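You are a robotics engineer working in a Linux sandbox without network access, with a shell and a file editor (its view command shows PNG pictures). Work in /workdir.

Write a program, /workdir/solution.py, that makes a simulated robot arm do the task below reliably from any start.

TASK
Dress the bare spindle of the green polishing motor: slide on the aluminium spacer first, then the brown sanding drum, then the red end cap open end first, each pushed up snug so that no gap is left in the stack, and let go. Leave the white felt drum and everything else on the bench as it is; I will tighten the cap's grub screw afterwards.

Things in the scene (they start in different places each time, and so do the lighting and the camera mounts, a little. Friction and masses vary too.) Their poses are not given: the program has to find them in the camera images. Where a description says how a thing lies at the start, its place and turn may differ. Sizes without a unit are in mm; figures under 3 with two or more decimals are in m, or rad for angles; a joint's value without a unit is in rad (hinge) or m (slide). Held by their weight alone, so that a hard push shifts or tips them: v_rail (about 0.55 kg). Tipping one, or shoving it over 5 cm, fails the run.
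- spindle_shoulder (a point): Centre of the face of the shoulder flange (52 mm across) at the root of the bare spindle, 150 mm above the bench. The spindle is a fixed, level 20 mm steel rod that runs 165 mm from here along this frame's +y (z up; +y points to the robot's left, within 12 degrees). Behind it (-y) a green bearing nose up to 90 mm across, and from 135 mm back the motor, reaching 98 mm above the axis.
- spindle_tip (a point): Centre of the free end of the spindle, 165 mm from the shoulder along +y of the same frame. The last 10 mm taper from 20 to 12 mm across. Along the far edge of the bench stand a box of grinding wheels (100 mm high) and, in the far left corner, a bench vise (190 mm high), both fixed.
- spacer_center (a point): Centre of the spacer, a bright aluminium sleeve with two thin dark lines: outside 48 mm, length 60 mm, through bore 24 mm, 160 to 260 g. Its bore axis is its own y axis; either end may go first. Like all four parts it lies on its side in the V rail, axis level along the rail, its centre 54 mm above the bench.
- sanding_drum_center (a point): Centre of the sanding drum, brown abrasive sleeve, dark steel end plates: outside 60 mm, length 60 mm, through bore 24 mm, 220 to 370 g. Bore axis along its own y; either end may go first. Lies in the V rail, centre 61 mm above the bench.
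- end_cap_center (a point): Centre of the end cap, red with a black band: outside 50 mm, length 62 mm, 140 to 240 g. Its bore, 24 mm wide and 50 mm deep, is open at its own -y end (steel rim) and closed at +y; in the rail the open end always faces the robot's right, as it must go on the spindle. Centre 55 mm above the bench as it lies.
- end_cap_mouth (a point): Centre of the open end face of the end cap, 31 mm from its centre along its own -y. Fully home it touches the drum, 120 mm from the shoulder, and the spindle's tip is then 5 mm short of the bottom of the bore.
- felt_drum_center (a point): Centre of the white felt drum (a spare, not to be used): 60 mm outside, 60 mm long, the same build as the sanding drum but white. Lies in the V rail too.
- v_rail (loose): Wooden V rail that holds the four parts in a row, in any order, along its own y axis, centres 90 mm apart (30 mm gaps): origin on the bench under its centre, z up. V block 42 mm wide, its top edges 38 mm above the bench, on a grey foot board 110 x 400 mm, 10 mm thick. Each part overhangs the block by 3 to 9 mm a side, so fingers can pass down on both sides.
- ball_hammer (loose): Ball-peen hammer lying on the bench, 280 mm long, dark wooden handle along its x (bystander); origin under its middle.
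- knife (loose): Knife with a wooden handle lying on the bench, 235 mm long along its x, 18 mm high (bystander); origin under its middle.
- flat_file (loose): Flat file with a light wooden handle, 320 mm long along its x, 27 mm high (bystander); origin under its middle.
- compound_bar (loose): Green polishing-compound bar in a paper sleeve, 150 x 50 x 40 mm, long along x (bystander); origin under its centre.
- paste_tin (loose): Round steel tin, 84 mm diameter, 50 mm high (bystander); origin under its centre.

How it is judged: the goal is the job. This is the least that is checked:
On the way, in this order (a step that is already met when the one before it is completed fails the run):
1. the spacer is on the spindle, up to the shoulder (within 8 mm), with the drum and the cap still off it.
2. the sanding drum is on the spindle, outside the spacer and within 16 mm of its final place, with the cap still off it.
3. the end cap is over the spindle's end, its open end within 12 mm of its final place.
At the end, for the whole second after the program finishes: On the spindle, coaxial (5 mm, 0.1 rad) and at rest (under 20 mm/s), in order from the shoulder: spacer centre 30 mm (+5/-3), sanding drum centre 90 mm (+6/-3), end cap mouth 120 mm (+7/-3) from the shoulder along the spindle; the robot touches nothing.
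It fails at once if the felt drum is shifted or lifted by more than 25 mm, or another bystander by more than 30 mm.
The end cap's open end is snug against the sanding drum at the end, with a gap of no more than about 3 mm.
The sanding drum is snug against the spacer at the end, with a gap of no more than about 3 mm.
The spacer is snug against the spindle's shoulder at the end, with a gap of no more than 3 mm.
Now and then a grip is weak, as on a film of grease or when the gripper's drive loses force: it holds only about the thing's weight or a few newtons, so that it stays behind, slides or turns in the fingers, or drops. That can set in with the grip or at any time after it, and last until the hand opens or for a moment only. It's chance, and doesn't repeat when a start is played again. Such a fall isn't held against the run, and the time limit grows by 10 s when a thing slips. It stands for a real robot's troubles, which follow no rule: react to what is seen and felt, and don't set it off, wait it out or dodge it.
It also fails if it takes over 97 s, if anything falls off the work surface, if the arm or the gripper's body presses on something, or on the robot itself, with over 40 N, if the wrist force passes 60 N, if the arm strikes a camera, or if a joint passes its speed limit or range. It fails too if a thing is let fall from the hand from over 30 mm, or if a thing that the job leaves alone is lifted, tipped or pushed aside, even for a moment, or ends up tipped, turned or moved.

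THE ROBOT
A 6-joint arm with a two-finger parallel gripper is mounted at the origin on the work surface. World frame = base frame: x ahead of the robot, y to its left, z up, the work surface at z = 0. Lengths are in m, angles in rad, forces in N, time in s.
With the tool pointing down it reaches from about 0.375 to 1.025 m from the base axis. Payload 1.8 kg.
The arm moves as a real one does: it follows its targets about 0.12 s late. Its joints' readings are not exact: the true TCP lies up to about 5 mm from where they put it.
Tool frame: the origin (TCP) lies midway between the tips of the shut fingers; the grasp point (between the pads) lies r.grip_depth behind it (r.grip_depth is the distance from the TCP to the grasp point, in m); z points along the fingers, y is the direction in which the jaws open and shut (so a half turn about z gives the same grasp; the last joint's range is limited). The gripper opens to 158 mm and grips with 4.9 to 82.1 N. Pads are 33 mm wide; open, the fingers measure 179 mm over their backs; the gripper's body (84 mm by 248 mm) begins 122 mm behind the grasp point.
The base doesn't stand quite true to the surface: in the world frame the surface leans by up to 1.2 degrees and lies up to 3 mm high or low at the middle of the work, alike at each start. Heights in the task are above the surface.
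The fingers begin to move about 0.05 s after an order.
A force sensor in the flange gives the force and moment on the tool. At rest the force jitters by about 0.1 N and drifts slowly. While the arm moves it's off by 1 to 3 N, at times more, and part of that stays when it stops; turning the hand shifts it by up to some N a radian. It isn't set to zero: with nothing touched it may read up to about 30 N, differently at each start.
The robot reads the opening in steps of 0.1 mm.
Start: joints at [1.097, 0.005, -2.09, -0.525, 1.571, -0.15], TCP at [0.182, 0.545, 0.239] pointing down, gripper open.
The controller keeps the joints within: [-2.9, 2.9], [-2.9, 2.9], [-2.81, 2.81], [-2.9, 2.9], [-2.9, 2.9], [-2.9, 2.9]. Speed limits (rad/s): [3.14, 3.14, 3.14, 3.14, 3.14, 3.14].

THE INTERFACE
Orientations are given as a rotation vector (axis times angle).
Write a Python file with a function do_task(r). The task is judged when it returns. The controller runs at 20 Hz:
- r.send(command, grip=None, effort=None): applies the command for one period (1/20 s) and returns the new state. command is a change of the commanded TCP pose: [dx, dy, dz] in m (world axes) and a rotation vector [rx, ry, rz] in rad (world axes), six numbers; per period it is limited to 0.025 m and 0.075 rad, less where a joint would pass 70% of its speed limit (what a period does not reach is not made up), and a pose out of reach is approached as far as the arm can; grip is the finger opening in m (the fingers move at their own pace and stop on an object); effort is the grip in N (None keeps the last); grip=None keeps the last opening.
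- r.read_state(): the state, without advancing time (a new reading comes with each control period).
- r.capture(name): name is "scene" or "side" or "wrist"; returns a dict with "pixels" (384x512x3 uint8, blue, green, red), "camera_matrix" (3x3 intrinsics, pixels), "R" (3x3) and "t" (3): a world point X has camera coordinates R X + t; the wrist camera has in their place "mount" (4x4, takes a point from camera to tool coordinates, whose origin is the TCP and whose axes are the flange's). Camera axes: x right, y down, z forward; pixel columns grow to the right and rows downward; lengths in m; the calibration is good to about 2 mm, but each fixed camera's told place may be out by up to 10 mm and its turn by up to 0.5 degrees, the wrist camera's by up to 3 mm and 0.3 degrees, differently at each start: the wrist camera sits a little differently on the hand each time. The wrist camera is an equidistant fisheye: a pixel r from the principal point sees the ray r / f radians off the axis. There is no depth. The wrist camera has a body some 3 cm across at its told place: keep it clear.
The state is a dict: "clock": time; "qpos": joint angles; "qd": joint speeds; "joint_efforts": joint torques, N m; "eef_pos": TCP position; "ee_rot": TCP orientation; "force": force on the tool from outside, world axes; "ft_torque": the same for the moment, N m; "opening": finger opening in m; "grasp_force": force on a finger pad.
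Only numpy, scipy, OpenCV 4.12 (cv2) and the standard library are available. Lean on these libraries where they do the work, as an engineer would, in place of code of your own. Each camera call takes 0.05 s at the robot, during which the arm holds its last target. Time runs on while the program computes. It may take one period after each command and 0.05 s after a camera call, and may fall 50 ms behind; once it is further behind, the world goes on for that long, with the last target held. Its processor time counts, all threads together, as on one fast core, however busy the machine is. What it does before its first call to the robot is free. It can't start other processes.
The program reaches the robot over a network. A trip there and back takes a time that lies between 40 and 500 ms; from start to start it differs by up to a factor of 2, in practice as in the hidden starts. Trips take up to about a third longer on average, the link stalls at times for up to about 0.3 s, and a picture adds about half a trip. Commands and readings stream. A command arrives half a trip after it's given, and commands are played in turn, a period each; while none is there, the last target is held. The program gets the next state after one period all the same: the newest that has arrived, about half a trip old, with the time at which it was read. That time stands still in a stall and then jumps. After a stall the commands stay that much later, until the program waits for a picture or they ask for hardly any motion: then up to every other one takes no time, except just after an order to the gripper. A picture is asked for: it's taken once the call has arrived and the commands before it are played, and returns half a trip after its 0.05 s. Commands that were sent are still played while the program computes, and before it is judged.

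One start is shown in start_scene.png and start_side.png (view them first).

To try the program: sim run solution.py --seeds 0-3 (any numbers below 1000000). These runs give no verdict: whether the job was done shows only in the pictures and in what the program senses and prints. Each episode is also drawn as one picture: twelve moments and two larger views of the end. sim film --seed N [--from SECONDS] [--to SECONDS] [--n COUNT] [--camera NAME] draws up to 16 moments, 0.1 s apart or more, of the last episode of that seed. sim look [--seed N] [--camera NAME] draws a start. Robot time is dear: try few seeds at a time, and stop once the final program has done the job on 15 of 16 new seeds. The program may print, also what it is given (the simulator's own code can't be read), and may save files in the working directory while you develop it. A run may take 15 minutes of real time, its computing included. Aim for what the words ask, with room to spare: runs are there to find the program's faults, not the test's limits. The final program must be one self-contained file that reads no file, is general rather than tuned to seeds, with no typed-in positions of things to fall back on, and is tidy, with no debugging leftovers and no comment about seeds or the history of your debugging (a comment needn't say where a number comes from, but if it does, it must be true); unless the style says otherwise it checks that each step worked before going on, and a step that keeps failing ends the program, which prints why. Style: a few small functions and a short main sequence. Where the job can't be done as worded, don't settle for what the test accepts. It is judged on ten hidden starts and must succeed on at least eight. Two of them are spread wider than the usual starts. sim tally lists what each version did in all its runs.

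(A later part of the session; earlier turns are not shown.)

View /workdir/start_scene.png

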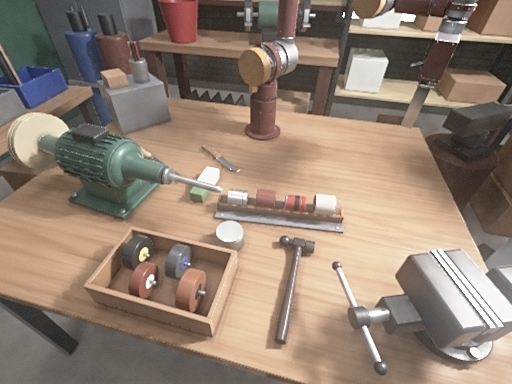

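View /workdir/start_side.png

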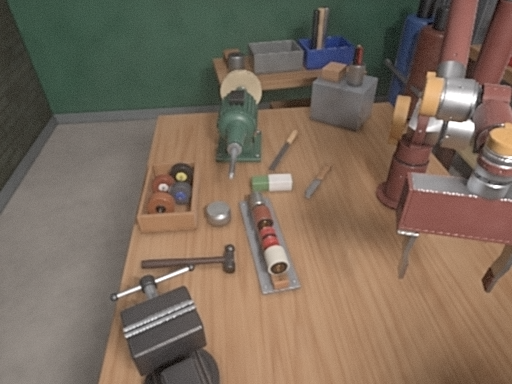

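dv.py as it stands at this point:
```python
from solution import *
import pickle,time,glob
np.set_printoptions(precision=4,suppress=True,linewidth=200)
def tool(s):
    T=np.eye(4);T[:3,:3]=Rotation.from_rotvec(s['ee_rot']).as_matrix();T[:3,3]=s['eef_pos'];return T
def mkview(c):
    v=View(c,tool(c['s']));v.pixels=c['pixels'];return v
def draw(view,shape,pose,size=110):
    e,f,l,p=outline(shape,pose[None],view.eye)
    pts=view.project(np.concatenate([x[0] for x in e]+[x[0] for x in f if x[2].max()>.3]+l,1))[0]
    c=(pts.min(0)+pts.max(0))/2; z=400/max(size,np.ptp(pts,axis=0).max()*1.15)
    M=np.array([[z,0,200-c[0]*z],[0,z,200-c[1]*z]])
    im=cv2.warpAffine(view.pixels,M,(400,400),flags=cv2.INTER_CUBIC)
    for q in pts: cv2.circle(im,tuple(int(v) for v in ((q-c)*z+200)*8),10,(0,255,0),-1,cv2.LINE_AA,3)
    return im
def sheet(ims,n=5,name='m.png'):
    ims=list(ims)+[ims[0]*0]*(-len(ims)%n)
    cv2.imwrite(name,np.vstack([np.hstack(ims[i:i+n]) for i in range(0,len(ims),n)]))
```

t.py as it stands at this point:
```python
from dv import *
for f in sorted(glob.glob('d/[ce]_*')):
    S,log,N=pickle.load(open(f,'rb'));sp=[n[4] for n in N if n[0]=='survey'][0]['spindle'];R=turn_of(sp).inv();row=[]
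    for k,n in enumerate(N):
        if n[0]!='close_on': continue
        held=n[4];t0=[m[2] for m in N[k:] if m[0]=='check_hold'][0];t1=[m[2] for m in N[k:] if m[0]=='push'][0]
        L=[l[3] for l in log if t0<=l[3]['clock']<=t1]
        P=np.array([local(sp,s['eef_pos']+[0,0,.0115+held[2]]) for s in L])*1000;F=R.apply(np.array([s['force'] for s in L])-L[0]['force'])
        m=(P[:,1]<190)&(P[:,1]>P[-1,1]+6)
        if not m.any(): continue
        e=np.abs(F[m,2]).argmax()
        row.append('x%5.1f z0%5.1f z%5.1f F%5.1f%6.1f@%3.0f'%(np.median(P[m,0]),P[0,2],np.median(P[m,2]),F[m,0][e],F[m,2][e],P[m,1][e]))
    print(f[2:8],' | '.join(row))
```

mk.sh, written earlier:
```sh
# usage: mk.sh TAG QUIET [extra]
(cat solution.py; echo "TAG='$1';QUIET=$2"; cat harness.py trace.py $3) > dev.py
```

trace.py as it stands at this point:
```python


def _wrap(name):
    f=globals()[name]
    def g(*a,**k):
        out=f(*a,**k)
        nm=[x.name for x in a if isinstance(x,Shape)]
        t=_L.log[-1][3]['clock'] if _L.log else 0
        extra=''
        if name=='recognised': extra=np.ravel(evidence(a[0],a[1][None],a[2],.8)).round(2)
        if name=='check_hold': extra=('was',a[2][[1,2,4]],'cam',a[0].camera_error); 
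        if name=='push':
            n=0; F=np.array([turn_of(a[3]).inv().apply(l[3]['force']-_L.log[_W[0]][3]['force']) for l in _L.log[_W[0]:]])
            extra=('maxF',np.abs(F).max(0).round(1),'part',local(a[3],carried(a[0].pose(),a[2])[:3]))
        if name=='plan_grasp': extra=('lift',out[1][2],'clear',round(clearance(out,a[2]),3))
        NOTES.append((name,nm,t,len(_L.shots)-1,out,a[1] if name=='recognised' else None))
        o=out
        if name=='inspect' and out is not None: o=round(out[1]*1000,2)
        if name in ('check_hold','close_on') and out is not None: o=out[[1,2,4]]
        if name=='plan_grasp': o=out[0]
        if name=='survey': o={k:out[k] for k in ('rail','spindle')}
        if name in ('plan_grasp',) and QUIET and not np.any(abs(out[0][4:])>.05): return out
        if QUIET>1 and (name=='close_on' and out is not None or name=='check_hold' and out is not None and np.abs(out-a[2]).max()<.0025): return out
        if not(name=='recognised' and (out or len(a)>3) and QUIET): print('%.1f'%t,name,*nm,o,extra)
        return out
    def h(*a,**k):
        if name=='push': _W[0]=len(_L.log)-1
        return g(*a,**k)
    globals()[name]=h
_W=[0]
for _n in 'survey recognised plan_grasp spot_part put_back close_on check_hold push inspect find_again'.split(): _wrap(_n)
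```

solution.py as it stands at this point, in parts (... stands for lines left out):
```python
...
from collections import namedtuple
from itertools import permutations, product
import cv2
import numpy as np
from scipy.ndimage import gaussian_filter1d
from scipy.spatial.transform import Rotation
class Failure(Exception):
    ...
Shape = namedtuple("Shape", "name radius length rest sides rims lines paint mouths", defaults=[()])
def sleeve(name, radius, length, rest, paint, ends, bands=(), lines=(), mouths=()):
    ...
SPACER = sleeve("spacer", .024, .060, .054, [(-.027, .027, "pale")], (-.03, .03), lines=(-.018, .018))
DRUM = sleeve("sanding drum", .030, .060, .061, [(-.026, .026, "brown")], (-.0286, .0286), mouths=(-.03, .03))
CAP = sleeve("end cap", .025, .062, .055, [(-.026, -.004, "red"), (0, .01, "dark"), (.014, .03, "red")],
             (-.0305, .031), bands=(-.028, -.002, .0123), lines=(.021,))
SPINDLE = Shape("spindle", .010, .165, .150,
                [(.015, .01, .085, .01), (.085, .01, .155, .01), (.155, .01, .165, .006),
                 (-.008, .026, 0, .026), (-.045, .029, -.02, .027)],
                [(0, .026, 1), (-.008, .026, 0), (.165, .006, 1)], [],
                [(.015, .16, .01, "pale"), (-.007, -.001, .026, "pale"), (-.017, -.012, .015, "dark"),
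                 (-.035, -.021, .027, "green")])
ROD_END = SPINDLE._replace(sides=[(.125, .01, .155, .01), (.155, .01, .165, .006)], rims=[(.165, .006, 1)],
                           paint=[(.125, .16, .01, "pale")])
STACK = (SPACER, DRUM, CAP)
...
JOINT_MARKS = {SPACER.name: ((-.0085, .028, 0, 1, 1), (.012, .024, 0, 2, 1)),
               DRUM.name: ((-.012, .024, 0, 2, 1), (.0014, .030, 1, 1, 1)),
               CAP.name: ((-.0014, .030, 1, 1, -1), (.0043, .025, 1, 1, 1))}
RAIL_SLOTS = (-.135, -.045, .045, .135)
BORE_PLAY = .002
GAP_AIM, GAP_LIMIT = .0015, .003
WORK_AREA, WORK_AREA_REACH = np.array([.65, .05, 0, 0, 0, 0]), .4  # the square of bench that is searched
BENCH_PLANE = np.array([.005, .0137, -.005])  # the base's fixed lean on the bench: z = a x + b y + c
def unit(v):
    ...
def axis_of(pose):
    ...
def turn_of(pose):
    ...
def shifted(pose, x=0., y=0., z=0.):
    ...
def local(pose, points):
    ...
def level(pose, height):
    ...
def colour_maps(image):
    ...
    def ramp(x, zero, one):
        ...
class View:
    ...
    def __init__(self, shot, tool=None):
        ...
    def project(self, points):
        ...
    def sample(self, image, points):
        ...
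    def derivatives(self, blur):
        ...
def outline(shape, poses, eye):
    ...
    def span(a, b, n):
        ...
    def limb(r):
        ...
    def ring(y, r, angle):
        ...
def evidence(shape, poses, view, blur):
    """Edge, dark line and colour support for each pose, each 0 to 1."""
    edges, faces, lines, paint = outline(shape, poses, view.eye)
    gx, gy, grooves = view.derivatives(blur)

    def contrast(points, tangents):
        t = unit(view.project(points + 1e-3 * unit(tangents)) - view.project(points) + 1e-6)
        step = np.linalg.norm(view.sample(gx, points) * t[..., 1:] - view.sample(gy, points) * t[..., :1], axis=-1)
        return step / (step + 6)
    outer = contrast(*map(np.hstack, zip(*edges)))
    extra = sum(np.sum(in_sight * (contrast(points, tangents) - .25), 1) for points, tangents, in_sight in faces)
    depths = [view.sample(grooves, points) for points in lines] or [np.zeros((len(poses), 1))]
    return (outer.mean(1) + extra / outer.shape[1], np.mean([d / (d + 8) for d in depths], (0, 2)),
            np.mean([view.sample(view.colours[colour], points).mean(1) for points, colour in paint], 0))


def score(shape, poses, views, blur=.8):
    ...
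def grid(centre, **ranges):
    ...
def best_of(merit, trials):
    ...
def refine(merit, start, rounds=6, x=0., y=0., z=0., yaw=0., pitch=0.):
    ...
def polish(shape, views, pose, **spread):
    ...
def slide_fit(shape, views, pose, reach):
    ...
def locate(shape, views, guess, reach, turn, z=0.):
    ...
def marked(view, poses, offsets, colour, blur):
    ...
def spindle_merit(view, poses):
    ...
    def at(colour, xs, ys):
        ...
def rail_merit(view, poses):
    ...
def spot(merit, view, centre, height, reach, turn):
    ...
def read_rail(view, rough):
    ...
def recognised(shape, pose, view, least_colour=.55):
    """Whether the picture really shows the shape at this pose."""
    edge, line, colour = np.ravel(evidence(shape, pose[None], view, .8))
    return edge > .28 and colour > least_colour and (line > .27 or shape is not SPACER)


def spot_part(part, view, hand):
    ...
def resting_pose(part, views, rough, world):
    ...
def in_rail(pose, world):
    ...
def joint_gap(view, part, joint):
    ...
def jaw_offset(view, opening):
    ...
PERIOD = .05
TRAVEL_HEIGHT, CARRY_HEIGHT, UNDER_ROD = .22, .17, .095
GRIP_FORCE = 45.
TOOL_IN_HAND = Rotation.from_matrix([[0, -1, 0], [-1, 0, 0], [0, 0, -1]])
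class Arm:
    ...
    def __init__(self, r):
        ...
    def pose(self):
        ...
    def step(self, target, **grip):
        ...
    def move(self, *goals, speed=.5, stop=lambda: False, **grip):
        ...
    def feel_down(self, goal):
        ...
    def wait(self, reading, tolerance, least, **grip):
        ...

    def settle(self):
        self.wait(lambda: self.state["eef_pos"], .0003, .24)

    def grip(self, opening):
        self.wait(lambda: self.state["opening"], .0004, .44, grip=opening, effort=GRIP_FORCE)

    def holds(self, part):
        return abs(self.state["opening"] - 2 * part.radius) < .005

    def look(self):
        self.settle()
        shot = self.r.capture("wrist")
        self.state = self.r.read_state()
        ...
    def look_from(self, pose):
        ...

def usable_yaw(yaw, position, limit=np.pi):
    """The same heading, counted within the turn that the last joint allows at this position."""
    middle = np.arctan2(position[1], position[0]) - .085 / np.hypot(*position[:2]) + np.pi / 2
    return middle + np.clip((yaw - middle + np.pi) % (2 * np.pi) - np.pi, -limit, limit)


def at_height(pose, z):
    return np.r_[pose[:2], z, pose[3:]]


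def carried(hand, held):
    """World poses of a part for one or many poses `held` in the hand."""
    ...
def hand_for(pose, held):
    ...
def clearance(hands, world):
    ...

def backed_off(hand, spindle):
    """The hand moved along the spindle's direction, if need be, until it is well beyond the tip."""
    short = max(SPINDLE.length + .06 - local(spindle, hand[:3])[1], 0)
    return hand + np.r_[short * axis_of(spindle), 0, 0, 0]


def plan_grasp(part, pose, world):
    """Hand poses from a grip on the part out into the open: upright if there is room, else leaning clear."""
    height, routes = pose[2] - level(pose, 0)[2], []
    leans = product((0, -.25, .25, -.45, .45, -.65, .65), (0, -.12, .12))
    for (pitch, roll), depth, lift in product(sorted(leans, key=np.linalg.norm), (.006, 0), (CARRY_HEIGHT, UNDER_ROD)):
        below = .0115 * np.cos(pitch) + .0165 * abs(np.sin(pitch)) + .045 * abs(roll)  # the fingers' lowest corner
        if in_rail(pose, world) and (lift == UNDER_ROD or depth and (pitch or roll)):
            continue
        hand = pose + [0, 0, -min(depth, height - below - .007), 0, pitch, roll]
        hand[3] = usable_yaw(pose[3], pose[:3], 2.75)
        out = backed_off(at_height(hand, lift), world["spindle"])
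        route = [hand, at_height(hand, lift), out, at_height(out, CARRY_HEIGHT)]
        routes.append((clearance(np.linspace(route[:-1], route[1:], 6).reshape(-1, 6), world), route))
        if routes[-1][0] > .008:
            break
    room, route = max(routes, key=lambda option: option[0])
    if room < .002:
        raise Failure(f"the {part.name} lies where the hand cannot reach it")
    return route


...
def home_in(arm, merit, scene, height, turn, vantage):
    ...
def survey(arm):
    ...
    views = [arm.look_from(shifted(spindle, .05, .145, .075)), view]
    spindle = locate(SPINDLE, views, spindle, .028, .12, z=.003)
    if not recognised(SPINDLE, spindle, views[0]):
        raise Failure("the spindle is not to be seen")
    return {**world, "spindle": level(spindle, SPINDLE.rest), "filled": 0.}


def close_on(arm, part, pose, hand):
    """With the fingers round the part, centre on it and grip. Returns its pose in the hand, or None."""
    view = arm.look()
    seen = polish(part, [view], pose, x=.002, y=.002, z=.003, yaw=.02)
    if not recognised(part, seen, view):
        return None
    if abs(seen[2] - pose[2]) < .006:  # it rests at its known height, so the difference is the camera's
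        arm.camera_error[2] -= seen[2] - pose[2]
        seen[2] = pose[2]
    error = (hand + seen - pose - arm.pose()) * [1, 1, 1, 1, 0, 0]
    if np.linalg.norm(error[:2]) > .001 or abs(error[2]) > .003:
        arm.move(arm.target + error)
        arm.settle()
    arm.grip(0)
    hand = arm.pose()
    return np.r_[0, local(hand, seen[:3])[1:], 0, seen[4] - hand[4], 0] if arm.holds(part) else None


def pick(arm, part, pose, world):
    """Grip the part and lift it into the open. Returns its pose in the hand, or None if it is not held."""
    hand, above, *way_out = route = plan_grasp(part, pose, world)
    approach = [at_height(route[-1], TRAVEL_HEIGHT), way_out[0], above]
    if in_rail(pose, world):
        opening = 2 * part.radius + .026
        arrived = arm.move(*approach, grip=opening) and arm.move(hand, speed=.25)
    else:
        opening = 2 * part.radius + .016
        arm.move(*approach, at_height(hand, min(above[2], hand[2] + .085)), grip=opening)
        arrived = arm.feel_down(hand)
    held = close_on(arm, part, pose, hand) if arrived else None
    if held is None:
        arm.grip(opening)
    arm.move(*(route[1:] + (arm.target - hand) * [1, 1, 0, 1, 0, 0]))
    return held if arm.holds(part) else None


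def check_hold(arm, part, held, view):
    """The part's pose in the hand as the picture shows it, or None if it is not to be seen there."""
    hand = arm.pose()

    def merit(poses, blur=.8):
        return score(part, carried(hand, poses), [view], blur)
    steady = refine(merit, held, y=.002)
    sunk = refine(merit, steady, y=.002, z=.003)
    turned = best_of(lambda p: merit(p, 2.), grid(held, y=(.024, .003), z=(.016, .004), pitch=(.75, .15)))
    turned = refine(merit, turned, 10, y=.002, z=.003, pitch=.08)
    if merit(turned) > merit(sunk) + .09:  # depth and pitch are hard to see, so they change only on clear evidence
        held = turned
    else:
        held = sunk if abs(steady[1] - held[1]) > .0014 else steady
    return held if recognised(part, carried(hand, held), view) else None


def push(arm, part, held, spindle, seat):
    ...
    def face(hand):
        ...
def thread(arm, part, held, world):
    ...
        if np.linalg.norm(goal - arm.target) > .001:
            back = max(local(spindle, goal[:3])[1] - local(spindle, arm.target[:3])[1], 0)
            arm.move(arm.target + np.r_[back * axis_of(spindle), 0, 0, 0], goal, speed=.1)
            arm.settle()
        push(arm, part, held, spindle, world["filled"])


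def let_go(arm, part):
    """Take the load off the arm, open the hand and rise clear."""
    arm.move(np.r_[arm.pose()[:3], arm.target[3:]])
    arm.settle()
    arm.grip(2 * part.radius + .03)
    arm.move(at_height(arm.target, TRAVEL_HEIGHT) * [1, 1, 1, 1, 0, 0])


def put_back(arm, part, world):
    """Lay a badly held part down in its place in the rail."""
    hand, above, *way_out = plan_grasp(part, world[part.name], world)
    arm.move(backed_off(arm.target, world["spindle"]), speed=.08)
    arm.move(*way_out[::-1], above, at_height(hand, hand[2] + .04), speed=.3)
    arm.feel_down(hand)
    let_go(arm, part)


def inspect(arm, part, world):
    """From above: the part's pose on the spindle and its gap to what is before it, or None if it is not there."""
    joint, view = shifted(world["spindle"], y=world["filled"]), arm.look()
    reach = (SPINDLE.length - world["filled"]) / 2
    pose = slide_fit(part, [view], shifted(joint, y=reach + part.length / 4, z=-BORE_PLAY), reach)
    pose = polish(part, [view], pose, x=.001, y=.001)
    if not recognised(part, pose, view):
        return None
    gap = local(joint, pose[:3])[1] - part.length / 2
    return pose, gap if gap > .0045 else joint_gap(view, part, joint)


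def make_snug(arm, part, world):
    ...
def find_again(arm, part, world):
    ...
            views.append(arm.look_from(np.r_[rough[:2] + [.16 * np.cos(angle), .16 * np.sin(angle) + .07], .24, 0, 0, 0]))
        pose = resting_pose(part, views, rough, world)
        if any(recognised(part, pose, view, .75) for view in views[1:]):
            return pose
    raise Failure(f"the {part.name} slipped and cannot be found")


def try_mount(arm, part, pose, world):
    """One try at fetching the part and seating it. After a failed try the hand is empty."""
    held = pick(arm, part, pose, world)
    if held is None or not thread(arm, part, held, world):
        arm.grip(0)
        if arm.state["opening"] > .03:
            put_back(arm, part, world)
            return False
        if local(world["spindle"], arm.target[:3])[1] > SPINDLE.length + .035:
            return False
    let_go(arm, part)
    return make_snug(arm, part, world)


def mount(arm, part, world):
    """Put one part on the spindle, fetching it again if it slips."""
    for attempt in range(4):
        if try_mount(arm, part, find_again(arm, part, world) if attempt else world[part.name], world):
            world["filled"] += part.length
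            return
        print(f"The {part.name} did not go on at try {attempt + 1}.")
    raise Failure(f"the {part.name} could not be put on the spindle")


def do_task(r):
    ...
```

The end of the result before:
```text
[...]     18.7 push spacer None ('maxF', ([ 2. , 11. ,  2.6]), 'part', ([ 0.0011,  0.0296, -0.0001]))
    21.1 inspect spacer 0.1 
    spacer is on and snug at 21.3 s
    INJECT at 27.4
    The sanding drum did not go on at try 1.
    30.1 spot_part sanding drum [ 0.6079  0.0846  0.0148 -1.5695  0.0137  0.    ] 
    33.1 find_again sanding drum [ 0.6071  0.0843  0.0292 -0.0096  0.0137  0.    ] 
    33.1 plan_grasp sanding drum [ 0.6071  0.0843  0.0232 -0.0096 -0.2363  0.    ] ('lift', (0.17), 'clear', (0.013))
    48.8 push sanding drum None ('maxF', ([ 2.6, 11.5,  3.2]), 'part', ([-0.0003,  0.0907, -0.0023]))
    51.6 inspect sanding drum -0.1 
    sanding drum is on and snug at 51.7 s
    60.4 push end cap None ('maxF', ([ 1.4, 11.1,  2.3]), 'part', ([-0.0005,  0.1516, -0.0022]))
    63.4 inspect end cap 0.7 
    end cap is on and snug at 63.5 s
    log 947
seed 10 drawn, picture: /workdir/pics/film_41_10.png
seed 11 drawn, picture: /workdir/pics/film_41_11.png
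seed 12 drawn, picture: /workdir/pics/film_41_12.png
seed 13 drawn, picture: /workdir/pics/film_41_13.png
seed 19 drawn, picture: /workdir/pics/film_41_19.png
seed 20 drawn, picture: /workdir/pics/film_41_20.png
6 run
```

```bash
cd /workdir; cat > t.py <<'E'
from dv import *
ims=[]
for f,idx in (('2342',None),('2385',None),('1513',None)):
    S,log,N=pickle.load(open(f'd/b_{f}.pkl','rb'))
    n=[n for n in N if n[0]=='spot_part'][0];P={p.name:p for p in STACK}[n[1][0]]
    for d in range(3): ims.append(draw(mkview(S[n[3]+d]),P,n[4]+[0,0,0,0,0,0],130))
    ims.append(draw(mkview(S[n[3]+3]),P,n[4],200))
    print(f,[(m[3],np.ravel(evidence(P,m[5][None],mkview(S[m[3]]),.8)).round(2),m[5][:4]) for m in N if m[0]=='recognised' and m[3]==n[3]+2])
S,log,N=pickle.load(open(f'd/b_2089.pkl','rb'))
n=[n for n in N if n[0]=='inspect' and n[1]==['sanding drum']][0];ims.append(draw(mkview(S[n[3]]),DRUM,n[4][0],130))
sheet(ims,4)
E
python3 t.py
```

View /workdir/m.png

```text
2342 [(9, array([0.42, 0.47, 0.52]), array([ 0.6789,  0.0967,  0.0237, -0.0081])), (9, array([0.42, 0.47, 0.52]), array([ 0.6789,  0.0967,  0.0237, -0.0081]))]
2385 [(9, array([0.14, 0.19, 0.83]), array([0.4303, 0.2219, 0.0542, 0.4768]))]
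1513 [(19, array([0.55, 0.27, 0.86]), array([0.7282, 0.0714, 0.0246, 0.0434])), (19, array([0.55, 0.27, 0.86]), array([0.7282, 0.0714, 0.0246, 0.0434]))]
```

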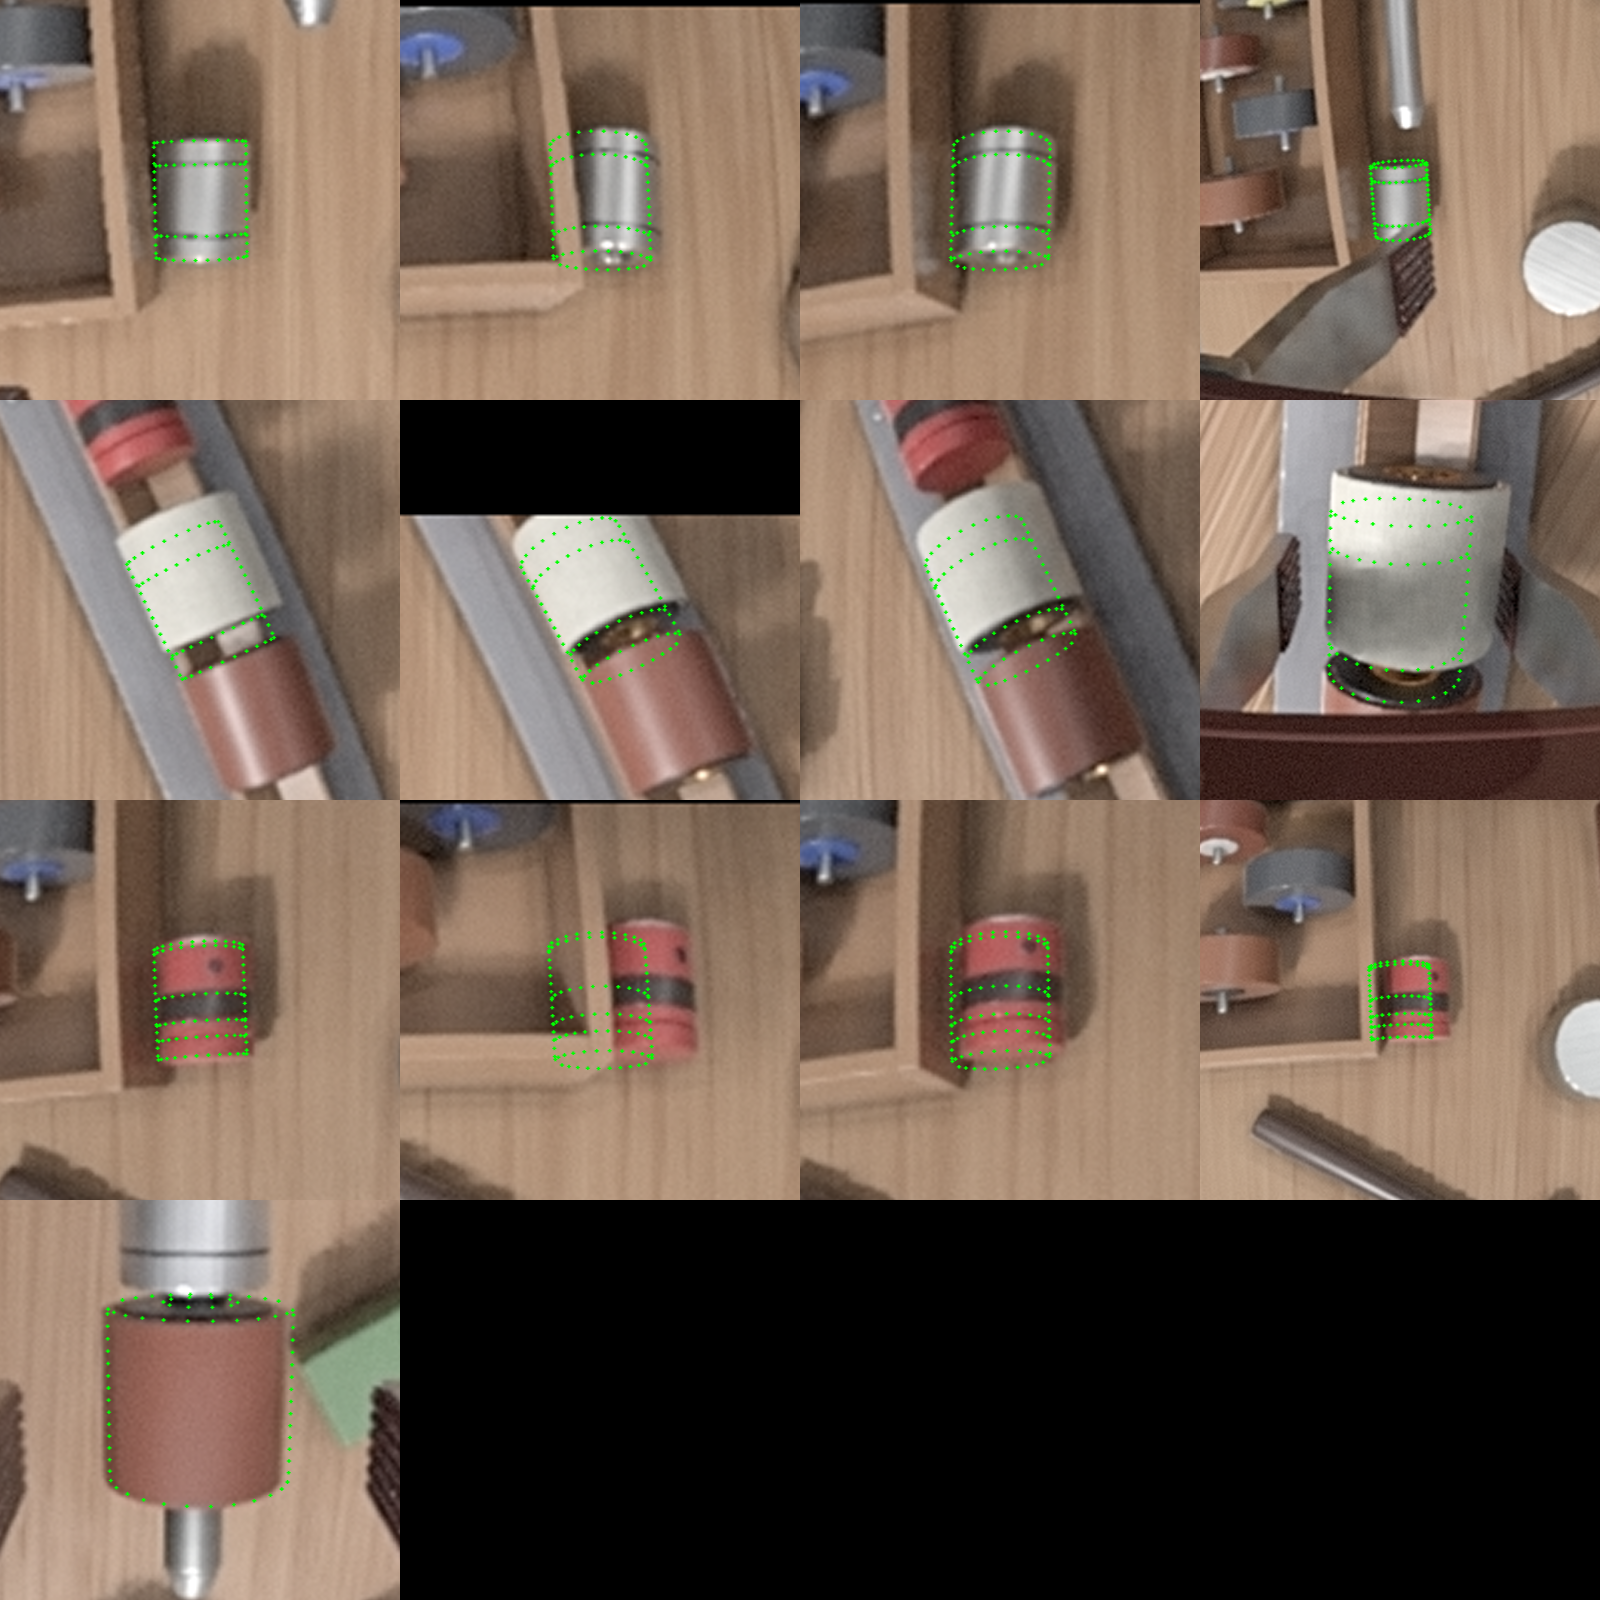

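```bash
cd /workdir; cat > t.py <<'E'
from dv import *
S,log,N=pickle.load(open(f'd/b_2385.pkl','rb'))
sheet([S[n[3]]['pixels'] for n in N if n[0]=='spot_part'][:6],3)
S,log,N=pickle.load(open(f'd/b_2089.pkl','rb'));sp=[n[4] for n in N if n[0]=='survey'][0]['spindle'];R=turn_of(sp).inv()
L=[l for l in log if 49.3<l[3]['clock']<52.5]
for c,g,e,s in L: print(round(s['clock'],2),(R.apply(c-L[0][0])*1000).round(1),g,(local(sp,s['eef_pos']+[0,0,.018])*1000).round(1),R.apply(s['force']-L[-1][3]['force']).round(1),round(s['opening'],4),round(s['grasp_force']))
E
python3 t.py
```

View /workdir/m.png

```text
49.34 [0. 0. 0.] None [ 0.4 90.1  0.1] [ 0.4  2.9 -3.4] 0.0597 45
49.39 [ 0.  -0.9  0. ] None [ 0.5 90.2  0. ] [-0.   4.8 -2.8] 0.0597 45
49.44 [ 0.  -1.6  0. ] None [ 0.5 90.2 -0.1] [-0.2  6.4 -2.4] 0.0597 45
49.49 [ 0.  -1.9  0. ] None [ 0.6 90.2 -0.3] [-0.3  8.4 -2.5] 0.0597 45
49.54 [-0. -2.  0.] None [ 0.7 90.3 -0.4] [-0.7  9.3 -2.8] 0.0597 45
49.59 [-0.  -1.9  0. ] None [ 0.8 90.3 -0.5] [-0.5 10.6 -2.1] 0.0597 45
49.64 [-0.  -1.6  0. ] None [ 0.9 90.4 -0.6] [-0.9 11.2 -2.3] 0.0597 45
49.69 [-0.  -1.3  0. ] None [ 0.9 90.4 -0.6] [-0.8 11.2 -2.1] 0.0597 45
49.74 [-0.  -1.3  0. ] None [ 0.9 90.4 -0.6] [-1.  11.4 -2.2] 0.0597 45
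49.79 [-0.  -1.3  0. ] None [ 0.9 90.4 -0.6] [-0.8 11.1 -2.4] 0.0597 45
49.84 [-0.  -1.3  0. ] None [ 0.9 90.4 -0.6] [-0.6 11.1 -2.4] 0.0597 45
49.89 [-0.  -1.3  0. ] None [ 0.9 90.4 -0.6] [-0.8 11.3 -2.4] 0.0597 45
49.94 [-0.  -1.3  0. ] None [ 0.9 90.4 -0.6] [-0.7 11.1 -2.4] 0.0597 45
50.29 [ 0.2  0.5 -0.1] None [ 0.9 90.4 -0.6] [-0.4 11.1 -2.4] 0.0597 45
50.34 [ 0.6  3.8 -0.3] None [ 0.5 88.3 -0.5] [ 2.7  5.1 -3.7] 0.0597 34
50.39 [ 0.9  5.9 -0.5] None [ 0.1 84.4  0. ] [-0.6  0.7 -2.2] 0.0597 45
50.44 [ 0.9  5.9 -0.5] None [ 0.1 84.3 -0.1] [ 1.  -1.  -3.2] 0.0597 45
50.49 [ 0.9  5.9 -0.5] None [ 0.1 84.9  0.1] [-0.   2.6 -3.6] 0.0597 45
50.54 [ 0.9  5.9 -0.5] None [ 0.2 84.4 -0.1] [-0.3  1.  -1.2] 0.0597 45
50.59 [ 0.9  5.9 -0.5] None [ 0.  85.   0.1] [-0.9  0.3 -3.8] 0.0597 45
50.64 [ 0.9  5.9 -0.5] None [ 0.3 85.9 -0. ] [ 0.8  0.4 -4.5] 0.0597 45
50.69 [ 0.9  5.9 -0.5] None [ 0.2 85.9  0. ] [-0.2 -0.7 -4.6] 0.0597 45
50.74 [ 0.9  5.9 -0.5] None [ 0.3 86.3 -0. ] [ 0.2 -0.8 -4.2] 0.0597 45
50.79 [ 0.9  5.9 -0.5] None [ 0.5 87.1 -0. ] [ 0.3 -0.4 -3.5] 0.0597 45
50.84 [ 0.9  5.9 -0.5] None [ 0.5 87.6 -0. ] [-0.  -0.9 -3.9] 0.0597 45
50.89 [ 0.9  5.9 -0.5] None [ 0.6 87.9 -0. ] [ 0.1 -1.6 -3.8] 0.0597 45
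50.94 [ 0.9  5.9 -0.5] None [ 0.7 88.3 -0. ] [ 0.1 -1.2 -3.4] 0.0597 45
50.99 [ 0.9  5.9 -0.5] None [ 0.7 88.7 -0. ] [ 0.1 -1.2 -3.8] 0.0597 45
51.04 [ 0.9  5.9 -0.5] None [ 0.8 89.   0. ] [-0.2 -1.2 -2.7] 0.0597 45
51.09 [ 0.9  5.9 -0.5] None [ 0.9 89.3  0. ] [-0.2 -0.9 -2.8] 0.0597 45
51.14 [ 0.9  5.9 -0.5] None [ 1.  89.5  0.1] [-0.7 -1.3 -2.1] 0.0597 45
51.19 [ 0.9  5.9 -0.5] None [ 1.1 89.7  0.1] [-1.  -1.  -1.9] 0.0597 45
51.24 [ 0.9  5.9 -0.5] None [ 1.4 89.8  0.2] [-1.  -0.8 -2. ] 0.0597 45
51.29 [ 0.9  5.9 -0.5] None [ 1.6 90.   0.4] [-0.6 -0.6 -2.3] 0.0597 45
51.34 [ 0.9  5.9 -0.5] None [ 1.6 90.   0.4] [-0.8 -0.8 -2.2] 0.0597 45
51.39 [ 0.9  5.9 -0.5] 0.09 [ 1.6 90.   0.4] [-1.1 -0.9 -2. ] 0.0597 45
51.44 [ 0.9  5.9 -0.5] 0.09 [ 1.6 90.   0.4] [-1.2 -0.6 -2.3] 0.0597 45
51.49 [ 0.9  5.9 -0.5] 0.09 [ 1.7 90.   0.4] [-1.1 -1.1 -2.9] 0.0602 1
51.54 [ 0.9  5.9 -0.5] 0.09 [ 2.5 90.4  0.9] [ 0.6 -0.8 -2.2] 0.068 0
51.59 [ 0.9  5.9 -0.5] 0.09 [ 2.8 90.4  1.3] [ 0.5 -0.8 -1.4] 0.0801 0
51.64 [ 0.9  5.9 -0.5] 0.09 [ 2.7 90.3  1.1] [ 0.7 -1.4 -2.4] 0.0865 0
51.69 [ 0.9  5.9 -0.5] 0.09 [ 2.3 90.3  0.7] [ 0.2 -0.9 -2.6] 0.0888 0
51.74 [ 0.9  5.9 -0.5] 0.09 [ 2.2 90.5  0.7] [ 0.5 -0.9 -2.7] 0.0896 0
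51.79 [ 0.9  5.9 -0.5] 0.09 [ 2.1 90.6  0.5] [ 0.5 -0.9 -2.8] 0.0898 0
51.84 [ 0.9  5.9 -0.5] 0.09 [ 1.8 90.5  0.3] [ 0.2 -0.4 -3.2] 0.0899 0
51.89 [0.9 5.9 1.6] None [ 1.8 90.6  0.3] [ 0.4 -0.4 -3.1] 0.09 0
51.94 [0.9 6.  7.4] None [ 1.8 90.7  0.3] [ 0.4 -0.2 -2.8] 0.09 0
51.99 [ 0.9  6.1 15.9] None [ 1.7 90.6  0.2] [ 0.3 -0.  -3. ] 0.09 0
52.04 [ 0.9  6.2 26.2] None [ 1.7 90.6  0.2] [ 0.3 -0.1 -3.1] 0.09 0
52.09 [ 0.9  6.3 37.6] None [ 0.9 90.9  0.5] [ 1.5 -0.5 -3.4] 0.09 0
52.14 [ 0.9  6.4 49.2] None [-2.5 91.8  2.3] [-2.3 -1.2 -5.5] 0.09 0
52.19 [ 0.9  6.6 60. ] None [-3.8 93.2  8.5] [-0.9 -0.3 -5.5] 0.09 0
52.24 [ 0.9  6.7 69.2] None [-2.8 93.3 19.1] [ 1.  -0.  -3.4] 0.09 0
52.29 [ 0.9  6.7 75.9] None [-1.1 92.6 31.6] [ 1.  -0.8 -0.5] 0.09 0
52.34 [ 0.9  6.8 79.4] None [-0.  92.5 43.8] [ 1.6 -0.1 -1.5] 0.09 0
52.39 [ 0.9  6.8 79.6] None [ 0.6 92.7 55. ] [ 0.5  0.6 -1.1] 0.09 0
52.44 [ 0.9  6.8 79.6] None [ 1.1 92.7 64.6] [-0.7 -0.4 -1.4] 0.09 0
52.49 [ 0.9  6.8 79.6] None [ 1.7 92.6 72.1] [0. 0. 0.] 0.09 0
```

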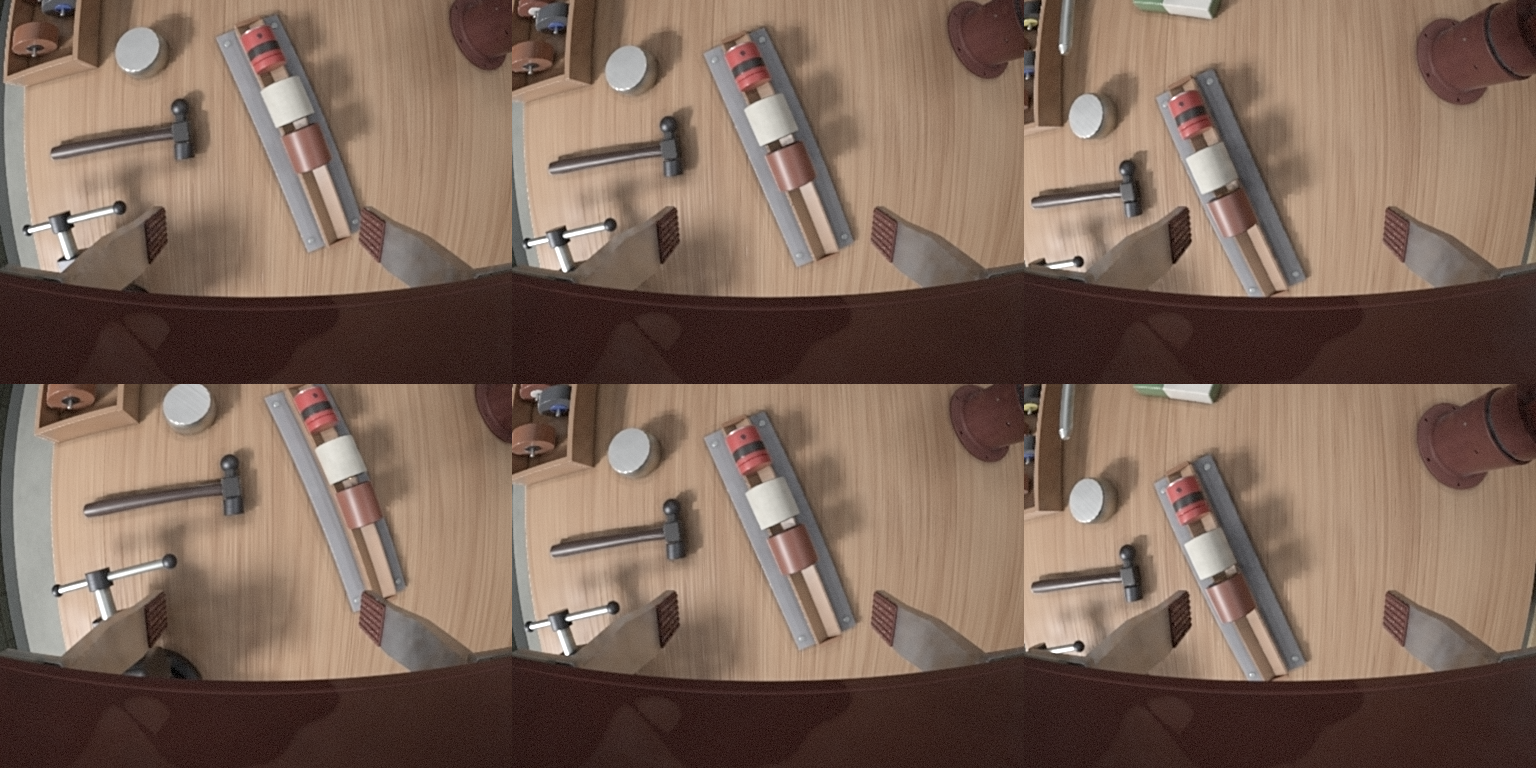

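```bash
cd /workdir; sim film --seed 12 --from 13.2 --to 17 --n 12 --camera scene
```

View /workdir/pics/part_3_12.png

```text
picture: /workdir/pics/part_3_12.png
```

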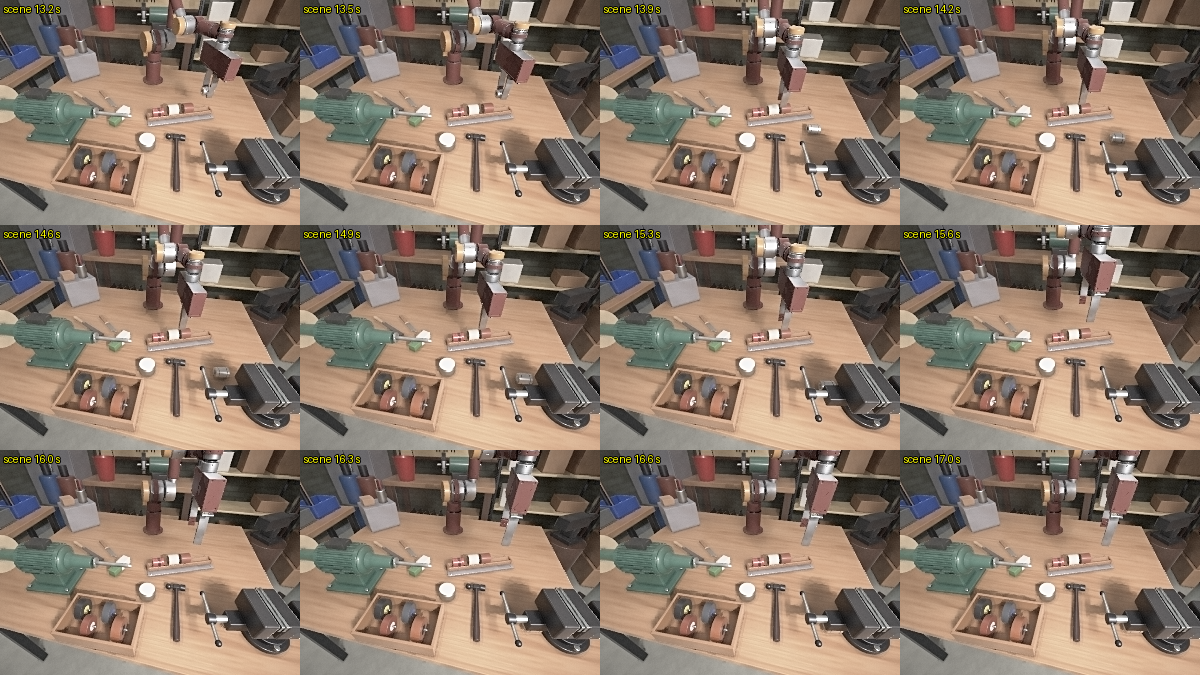

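```bash
cd /workdir; python3 - <<'E'
s=open('solution.py').read()
def rep(a,b,c=1):
    global s
    assert s.count(a)>=1,a
    s=s.replace(a,b)
def between(a,b,new):
    global s
    i=s.index(a);j=s.index(b,i);s=s[:i]+new+s[j:]
rep('''    return (outer.mean(1) + extra / outer.shape[1], np.mean([d / (d + 8) for d in depths], (0, 2)),
''','''    line = np.prod([np.mean(d / (d + 8), 1) for d in depths], 0) ** (1 / len(depths))
    return (outer.mean(1) + extra / outer.shape[1], line,
''')
rep('''    return edge > .28 and colour > least_colour and (line > .27 or shape is not SPACER)''','''    if shape is SPACER:  # it mirrors what is round it, so its lines count for more than its colour
        return edge > .28 and line > .27 and colour > .4
    return edge > .28 and colour > least_colour''')
rep('''    def holds(self, part):
        return abs(self.state["opening"] - 2 * part.radius) < .005''','''    def holds(self, part, by_ends=False):
        return abs(self.state["opening"] - width(part, by_ends)) < .005''')
rep('''def at_height(''','''def width(part, by_ends=False):
    return part.length if by_ends else 2 * part.radius


def at_height(''')
rep('''def plan_grasp(part, pose, world):
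    """Hand poses from a grip on the part out into the open: upright if there is room, else leaning clear."""''','''def plan_grasp(part, pose, world, by_ends):
    """Hand poses from a grip on the part out into the open, leaning clear of the spindle if need be, or None."""''')
rep("usable_yaw(pose[3], pose[:3], 2.75)","usable_yaw(pose[3] + by_ends * np.pi / 2, pose[:3], 2.75)")
rep('''    if room < .002:
        raise Failure(f"the {part.name} lies where the hand cannot reach it")
    return route''','''    return route if room > .002 else None''')
rep("def close_on(arm, part, pose, hand):","def close_on(arm, part, pose, hand, by_ends):")
rep("seen[4] - hand[4], 0] if arm.holds(part) else None","seen[4] - hand[4], 0] if arm.holds(part, by_ends) else None")
between("def pick(","def check_hold",'''def pick(arm, part, pose, world, by_ends=False):
    """Grip the part and lift it into the open. Returns its pose in the hand, or None if it is not held."""
    route = plan_grasp(part, pose, world, by_ends)
    if route is None:
        print(f"The spindle is in the way of the hand at the {part.name}.")
        return None
    hand, above, out, _ = route
    approach = [at_height(out, TRAVEL_HEIGHT), out, above]
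    opening = width(part, by_ends) + (.026 if in_rail(pose, world) else .016)
    if in_rail(pose, world):
        arm.move(*approach, grip=opening)
        arrived = arm.move(hand, speed=.25)
    else:
        arm.move(*approach, at_height(hand, min(above[2], hand[2] + .095)), grip=opening)
        arrived = arm.feel_down(hand)
    held = close_on(arm, part, pose, hand, by_ends) if arrived else None
    if held is None:
        arm.grip(opening)
    arm.move(*(route[1:] + (arm.target - hand) * [1, 1, 0, 1, 0, 0]))
    return held if arm.holds(part, by_ends) else None


''')
between("def let_go(","def inspect",'''def let_go(arm):
    """Take the load off the arm, open the hand and rise clear."""
    arm.move(np.r_[arm.pose()[:3], arm.target[3:]])
    arm.settle()
    arm.grip(max(arm.state["opening"], .06) + .022)
    arm.move(at_height(arm.target, TRAVEL_HEIGHT) * [1, 1, 1, 1, 0, 0])


def put_back(arm, part, world, by_ends=False):
    """Lay the held part down in its place in the rail, so that it can be gripped afresh."""
    route = plan_grasp(part, world[part.name], world, by_ends)
    if route is None:
        raise Failure(f"there is no room to lay the {part.name} back in the rail")
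    arm.move(backed_off(arm.target, world["spindle"]), speed=.08)
    arm.move(*route[:0:-1], at_height(route[0], route[0][2] + .035), speed=.3)
    arm.feel_down(route[0])
    let_go(arm)


''')
between("def try_mount","def mount",'''def try_mount(arm, part, pose, world):
    """One try at fetching the part and seating it. After a failed try the hand is empty."""
    held = pick(arm, part, pose, world)
    if held is None or not thread(arm, part, held, world):
        arm.grip(0)
        if arm.state["opening"] > .03:  # still in the fingers, but badly
            put_back(arm, part, world)
            return False
        if held is None:
            if not in_rail(pose, world) and pick(arm, part, pose, world, by_ends=True) is not None:
                put_back(arm, part, world, by_ends=True)  # its sides were blocked
            return False
        if local(world["spindle"], arm.target[:3])[1] > SPINDLE.length + .035:  # lost before it was on the rod
            return False
    let_go(arm)
    return make_snug(arm, part, world)


''')
rep("let_go(arm, part)","let_go(arm)")
rep("for attempt in range(4):","for attempt in range(5):")
rep("2 * part.radius + .026","XX") if "2 * part.radius + .026" in s else None
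open('solution.py','w').write(s)
t=open('trace.py').read()
t=t.replace("        if name=='plan_grasp': extra","        if name=='plan_grasp' and out is None: print('no plan'); return out\n        if name=='plan_grasp': extra")
open('trace.py','w').write(t)
E
sh mk.sh b 2 inj.py; sim run dev.py --seeds 11,13,15,17| sed 's/array//g; s/np.float64//g'
```

```text
seed 11: ran (64.9 s, 2.67 s of it while the program computed)
  peaks (forces smoothed over 0.04 s; joint_speed as a share of its limit): {'wrist_N': 13.33, 'joint_speed': 0.4}
  printed:
    plan {1: (28, 8, 0.006)}
    7.4 survey {'rail': ([ 0.3973,  0.1618, -0.0008,  0.2599,  0.012 ,  0.    ]), 'spindle': ([ 0.6379, -0.1385,  0.1463,  0.0685,  0.0133,  0.    ])} 
    INJECT at 12.5
    The spacer did not go on at try 1.
    15.8 spot_part spacer [ 0.6173  0.1076  0.0119 -0.1499  0.0137  0.    ] 
    19.2 find_again spacer [ 0.6181  0.1061  0.0235 -0.1636  0.0143  0.    ] 
    35.4 push spacer None ('maxF', ([ 2.8, 12.2,  6.3]), 'part', ([ 0.0001,  0.0284, -0.0018]))
    35.6 check_hold spacer [0.0027 0.0055 0.0007] ('was', ([0.0001, 0.0055, 0.0007]), 'cam', ([0.    , 0.0008, 0.0021]))
    38.1 inspect spacer -0.1 
    spacer is on and snug at 38.2 s
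    44.6 check_hold sanding drum [-0.0001  0.0011  0.0006] ('was', ([-0.0006,  0.0079,  0.0006]), 'cam', ([0.    , 0.0008, 0.0028]))
    48.9 push sanding drum None ('maxF', ([ 7.5, 12.1,  7.6]), 'part', ([ 0.0014,  0.0923, -0.0026]))
    51.5 inspect sanding drum 0.6 
    sanding drum is on and snug at 51.6 s
    60.5 push end cap None ('maxF', ([ 1.9, 11. ,  2.9]), 'part', ([-0.0004,  0.1528, -0.001 ]))
    63.3 inspect end cap 0.8 
    end cap is on and snug at 63.5 s
    log 2342
seed 13: ran (91.77 s, 2.77 s of it while the program computed)
  peaks (forces smoothed over 0.04 s; joint_speed as a share of its limit): {'wrist_N': 16.36, 'joint_speed': 0.47}
  printed:
    plan {2: (1, 14, 0.006), 4: (30, 8, 0.006)}
    7.2 survey {'rail': ([ 0.387 ,  0.2005, -0.0003,  0.3749,  0.0109,  0.    ]), 'spindle': ([ 0.5898, -0.111 ,  0.1464,  0.0197,  0.0136,  0.    ])} 
    17.2 push spacer None ('maxF', ([ 1.5, 11.2,  2.5]), 'part', ([ 0.0008,  0.0316, -0.0008]))
    19.5 inspect spacer 0.1 
    spacer is on and snug at 19.6 s
    INJECT at 23.7
    The sanding drum did not go on at try 1.
    27.6 find_again sanding drum [0.4324 0.0853 0.0593 0.3749 0.0109 0.    ] 
    36.8 push sanding drum None ('maxF', ([ 1.8, 11.3,  1.8]), 'part', ([-0.0001,  0.0914, -0.0004]))
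    39.1 inspect sanding drum 0.2 
    sanding drum is on and snug at 39.3 s
    INJECT at 44.9
    The end cap did not go on at try 1.
    48.0 spot_part end cap [ 0.7386  0.0835 -0.0063  0.0626  0.0137  0.    ] 
    52.2 find_again end cap [0.7294 0.0834 0.0248 0.0854 0.0132 0.    ] 
    52.2 plan_grasp end cap [0.7294 0.0834 0.0237 0.0854 0.0132 0.12  ] ('lift', (0.17), 'clear', (0.02))
    76.1 put_back end cap None 
    The end cap did not go on at try 2.
    79.3 find_again end cap [0.3674 0.2502 0.0553 0.3749 0.0109 0.    ] 
    87.7 push end cap None ('maxF', ([ 1.8, 11.9,  1.8]), 'part', ([-0.0001,  0.153 ,  0.0001]))
    90.2 inspect end cap 0.7 
    end cap is on and snug at 90.4 s
    log 1513
seed 15: ran (50.81 s, 1.74 s of it while the program computed)
  peaks (forces smoothed over 0.04 s; joint_speed as a share of its limit): {'wrist_N': 11.78, 'joint_speed': 0.46}
  printed:
    plan {1: (28, 8, 0.006)}
    7.1 survey {'rail': ([0.5679, 0.2898, 0.0018, 0.4326, 0.0103, 0.    ]), 'spindle': ([ 0.6425, -0.1405,  0.1463,  0.1659,  0.0127,  0.    ])} 
    The spacer did not go on at try 1.
    14.6 find_again spacer [0.5168 0.4005 0.0571 0.4326 0.0103 0.    ] 
    24.1 push spacer None ('maxF', ([ 1.1, 11.3,  1.7]), 'part', ([ 0.0013,  0.0302, -0.001 ]))
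    26.7 inspect spacer 0.0 
    spacer is on and snug at 26.9 s
    36.1 push sanding drum None ('maxF', ([1.7, 9.2, 2.2]), 'part', ([ 0.0009,  0.0867, -0.0002]))
    36.3 check_hold sanding drum [ 0.0044  0.0047 -0.0001] ('was', ([-0.0006,  0.0067, -0.0001]), 'cam', ([ 0.    , -0.0034, -0.0002]))
    38.7 inspect sanding drum 0.3 
    sanding drum is on and snug at 38.9 s
    46.5 push end cap None ('maxF', ([ 1.3, 12.1,  3. ]), 'part', ([ 0.0009,  0.1515, -0.0002]))
    49.3 inspect end cap 0.8 
    end cap is on and snug at 49.4 s
    log 507
seed 17: ran (68.71 s, 2.99 s of it while the program computed)
  peaks (forces smoothed over 0.04 s; joint_speed as a share of its limit): {'wrist_N': 11.48, 'joint_speed': 0.51}
  printed:
    plan {1: (19, 8, 0.006)}
    7.1 survey {'rail': ([0.4509, 0.2409, 0.0006, 0.4027, 0.0106, 0.    ]), 'spindle': ([ 0.641 , -0.1653,  0.1459, -0.0557,  0.014 ,  0.    ])} 
    INJECT at 12.3
    The spacer did not go on at try 1.
    15.8 spot_part spacer [ 0.5134  0.3818  0.0226 -1.3079  0.0137  0.    ] 
    20.9 find_again spacer [ 0.513   0.3757  0.0267  1.8551 -0.0086  0.    ] 
    39.5 push spacer None ('maxF', ([ 3.3, 11. ,  1.8]), 'part', ([ 0.0009,  0.0308, -0.0009]))
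    42.3 inspect spacer 0.6 
    spacer is on and snug at 42.5 s
    52.0 push sanding drum None ('maxF', ([ 1.4, 11.2,  1.5]), 'part', ([ 0.0007,  0.0908, -0.0002]))
    54.8 inspect sanding drum 0.1 
    sanding drum is on and snug at 55.0 s
    64.5 push end cap None ('maxF', ([ 1. , 11.1,  2. ]), 'part', ([ 0.0002,  0.1525, -0.0001]))
    67.1 inspect end cap 0.9 
    end cap is on and snug at 67.3 s
    log 6718
seed 11 drawn, picture: /workdir/pics/film_45_11.png
seed 13 drawn, picture: /workdir/pics/film_45_13.png
seed 15 drawn, picture: /workdir/pics/film_45_15.png
seed 17 drawn, picture: /workdir/pics/film_45_17.png
4 run
```

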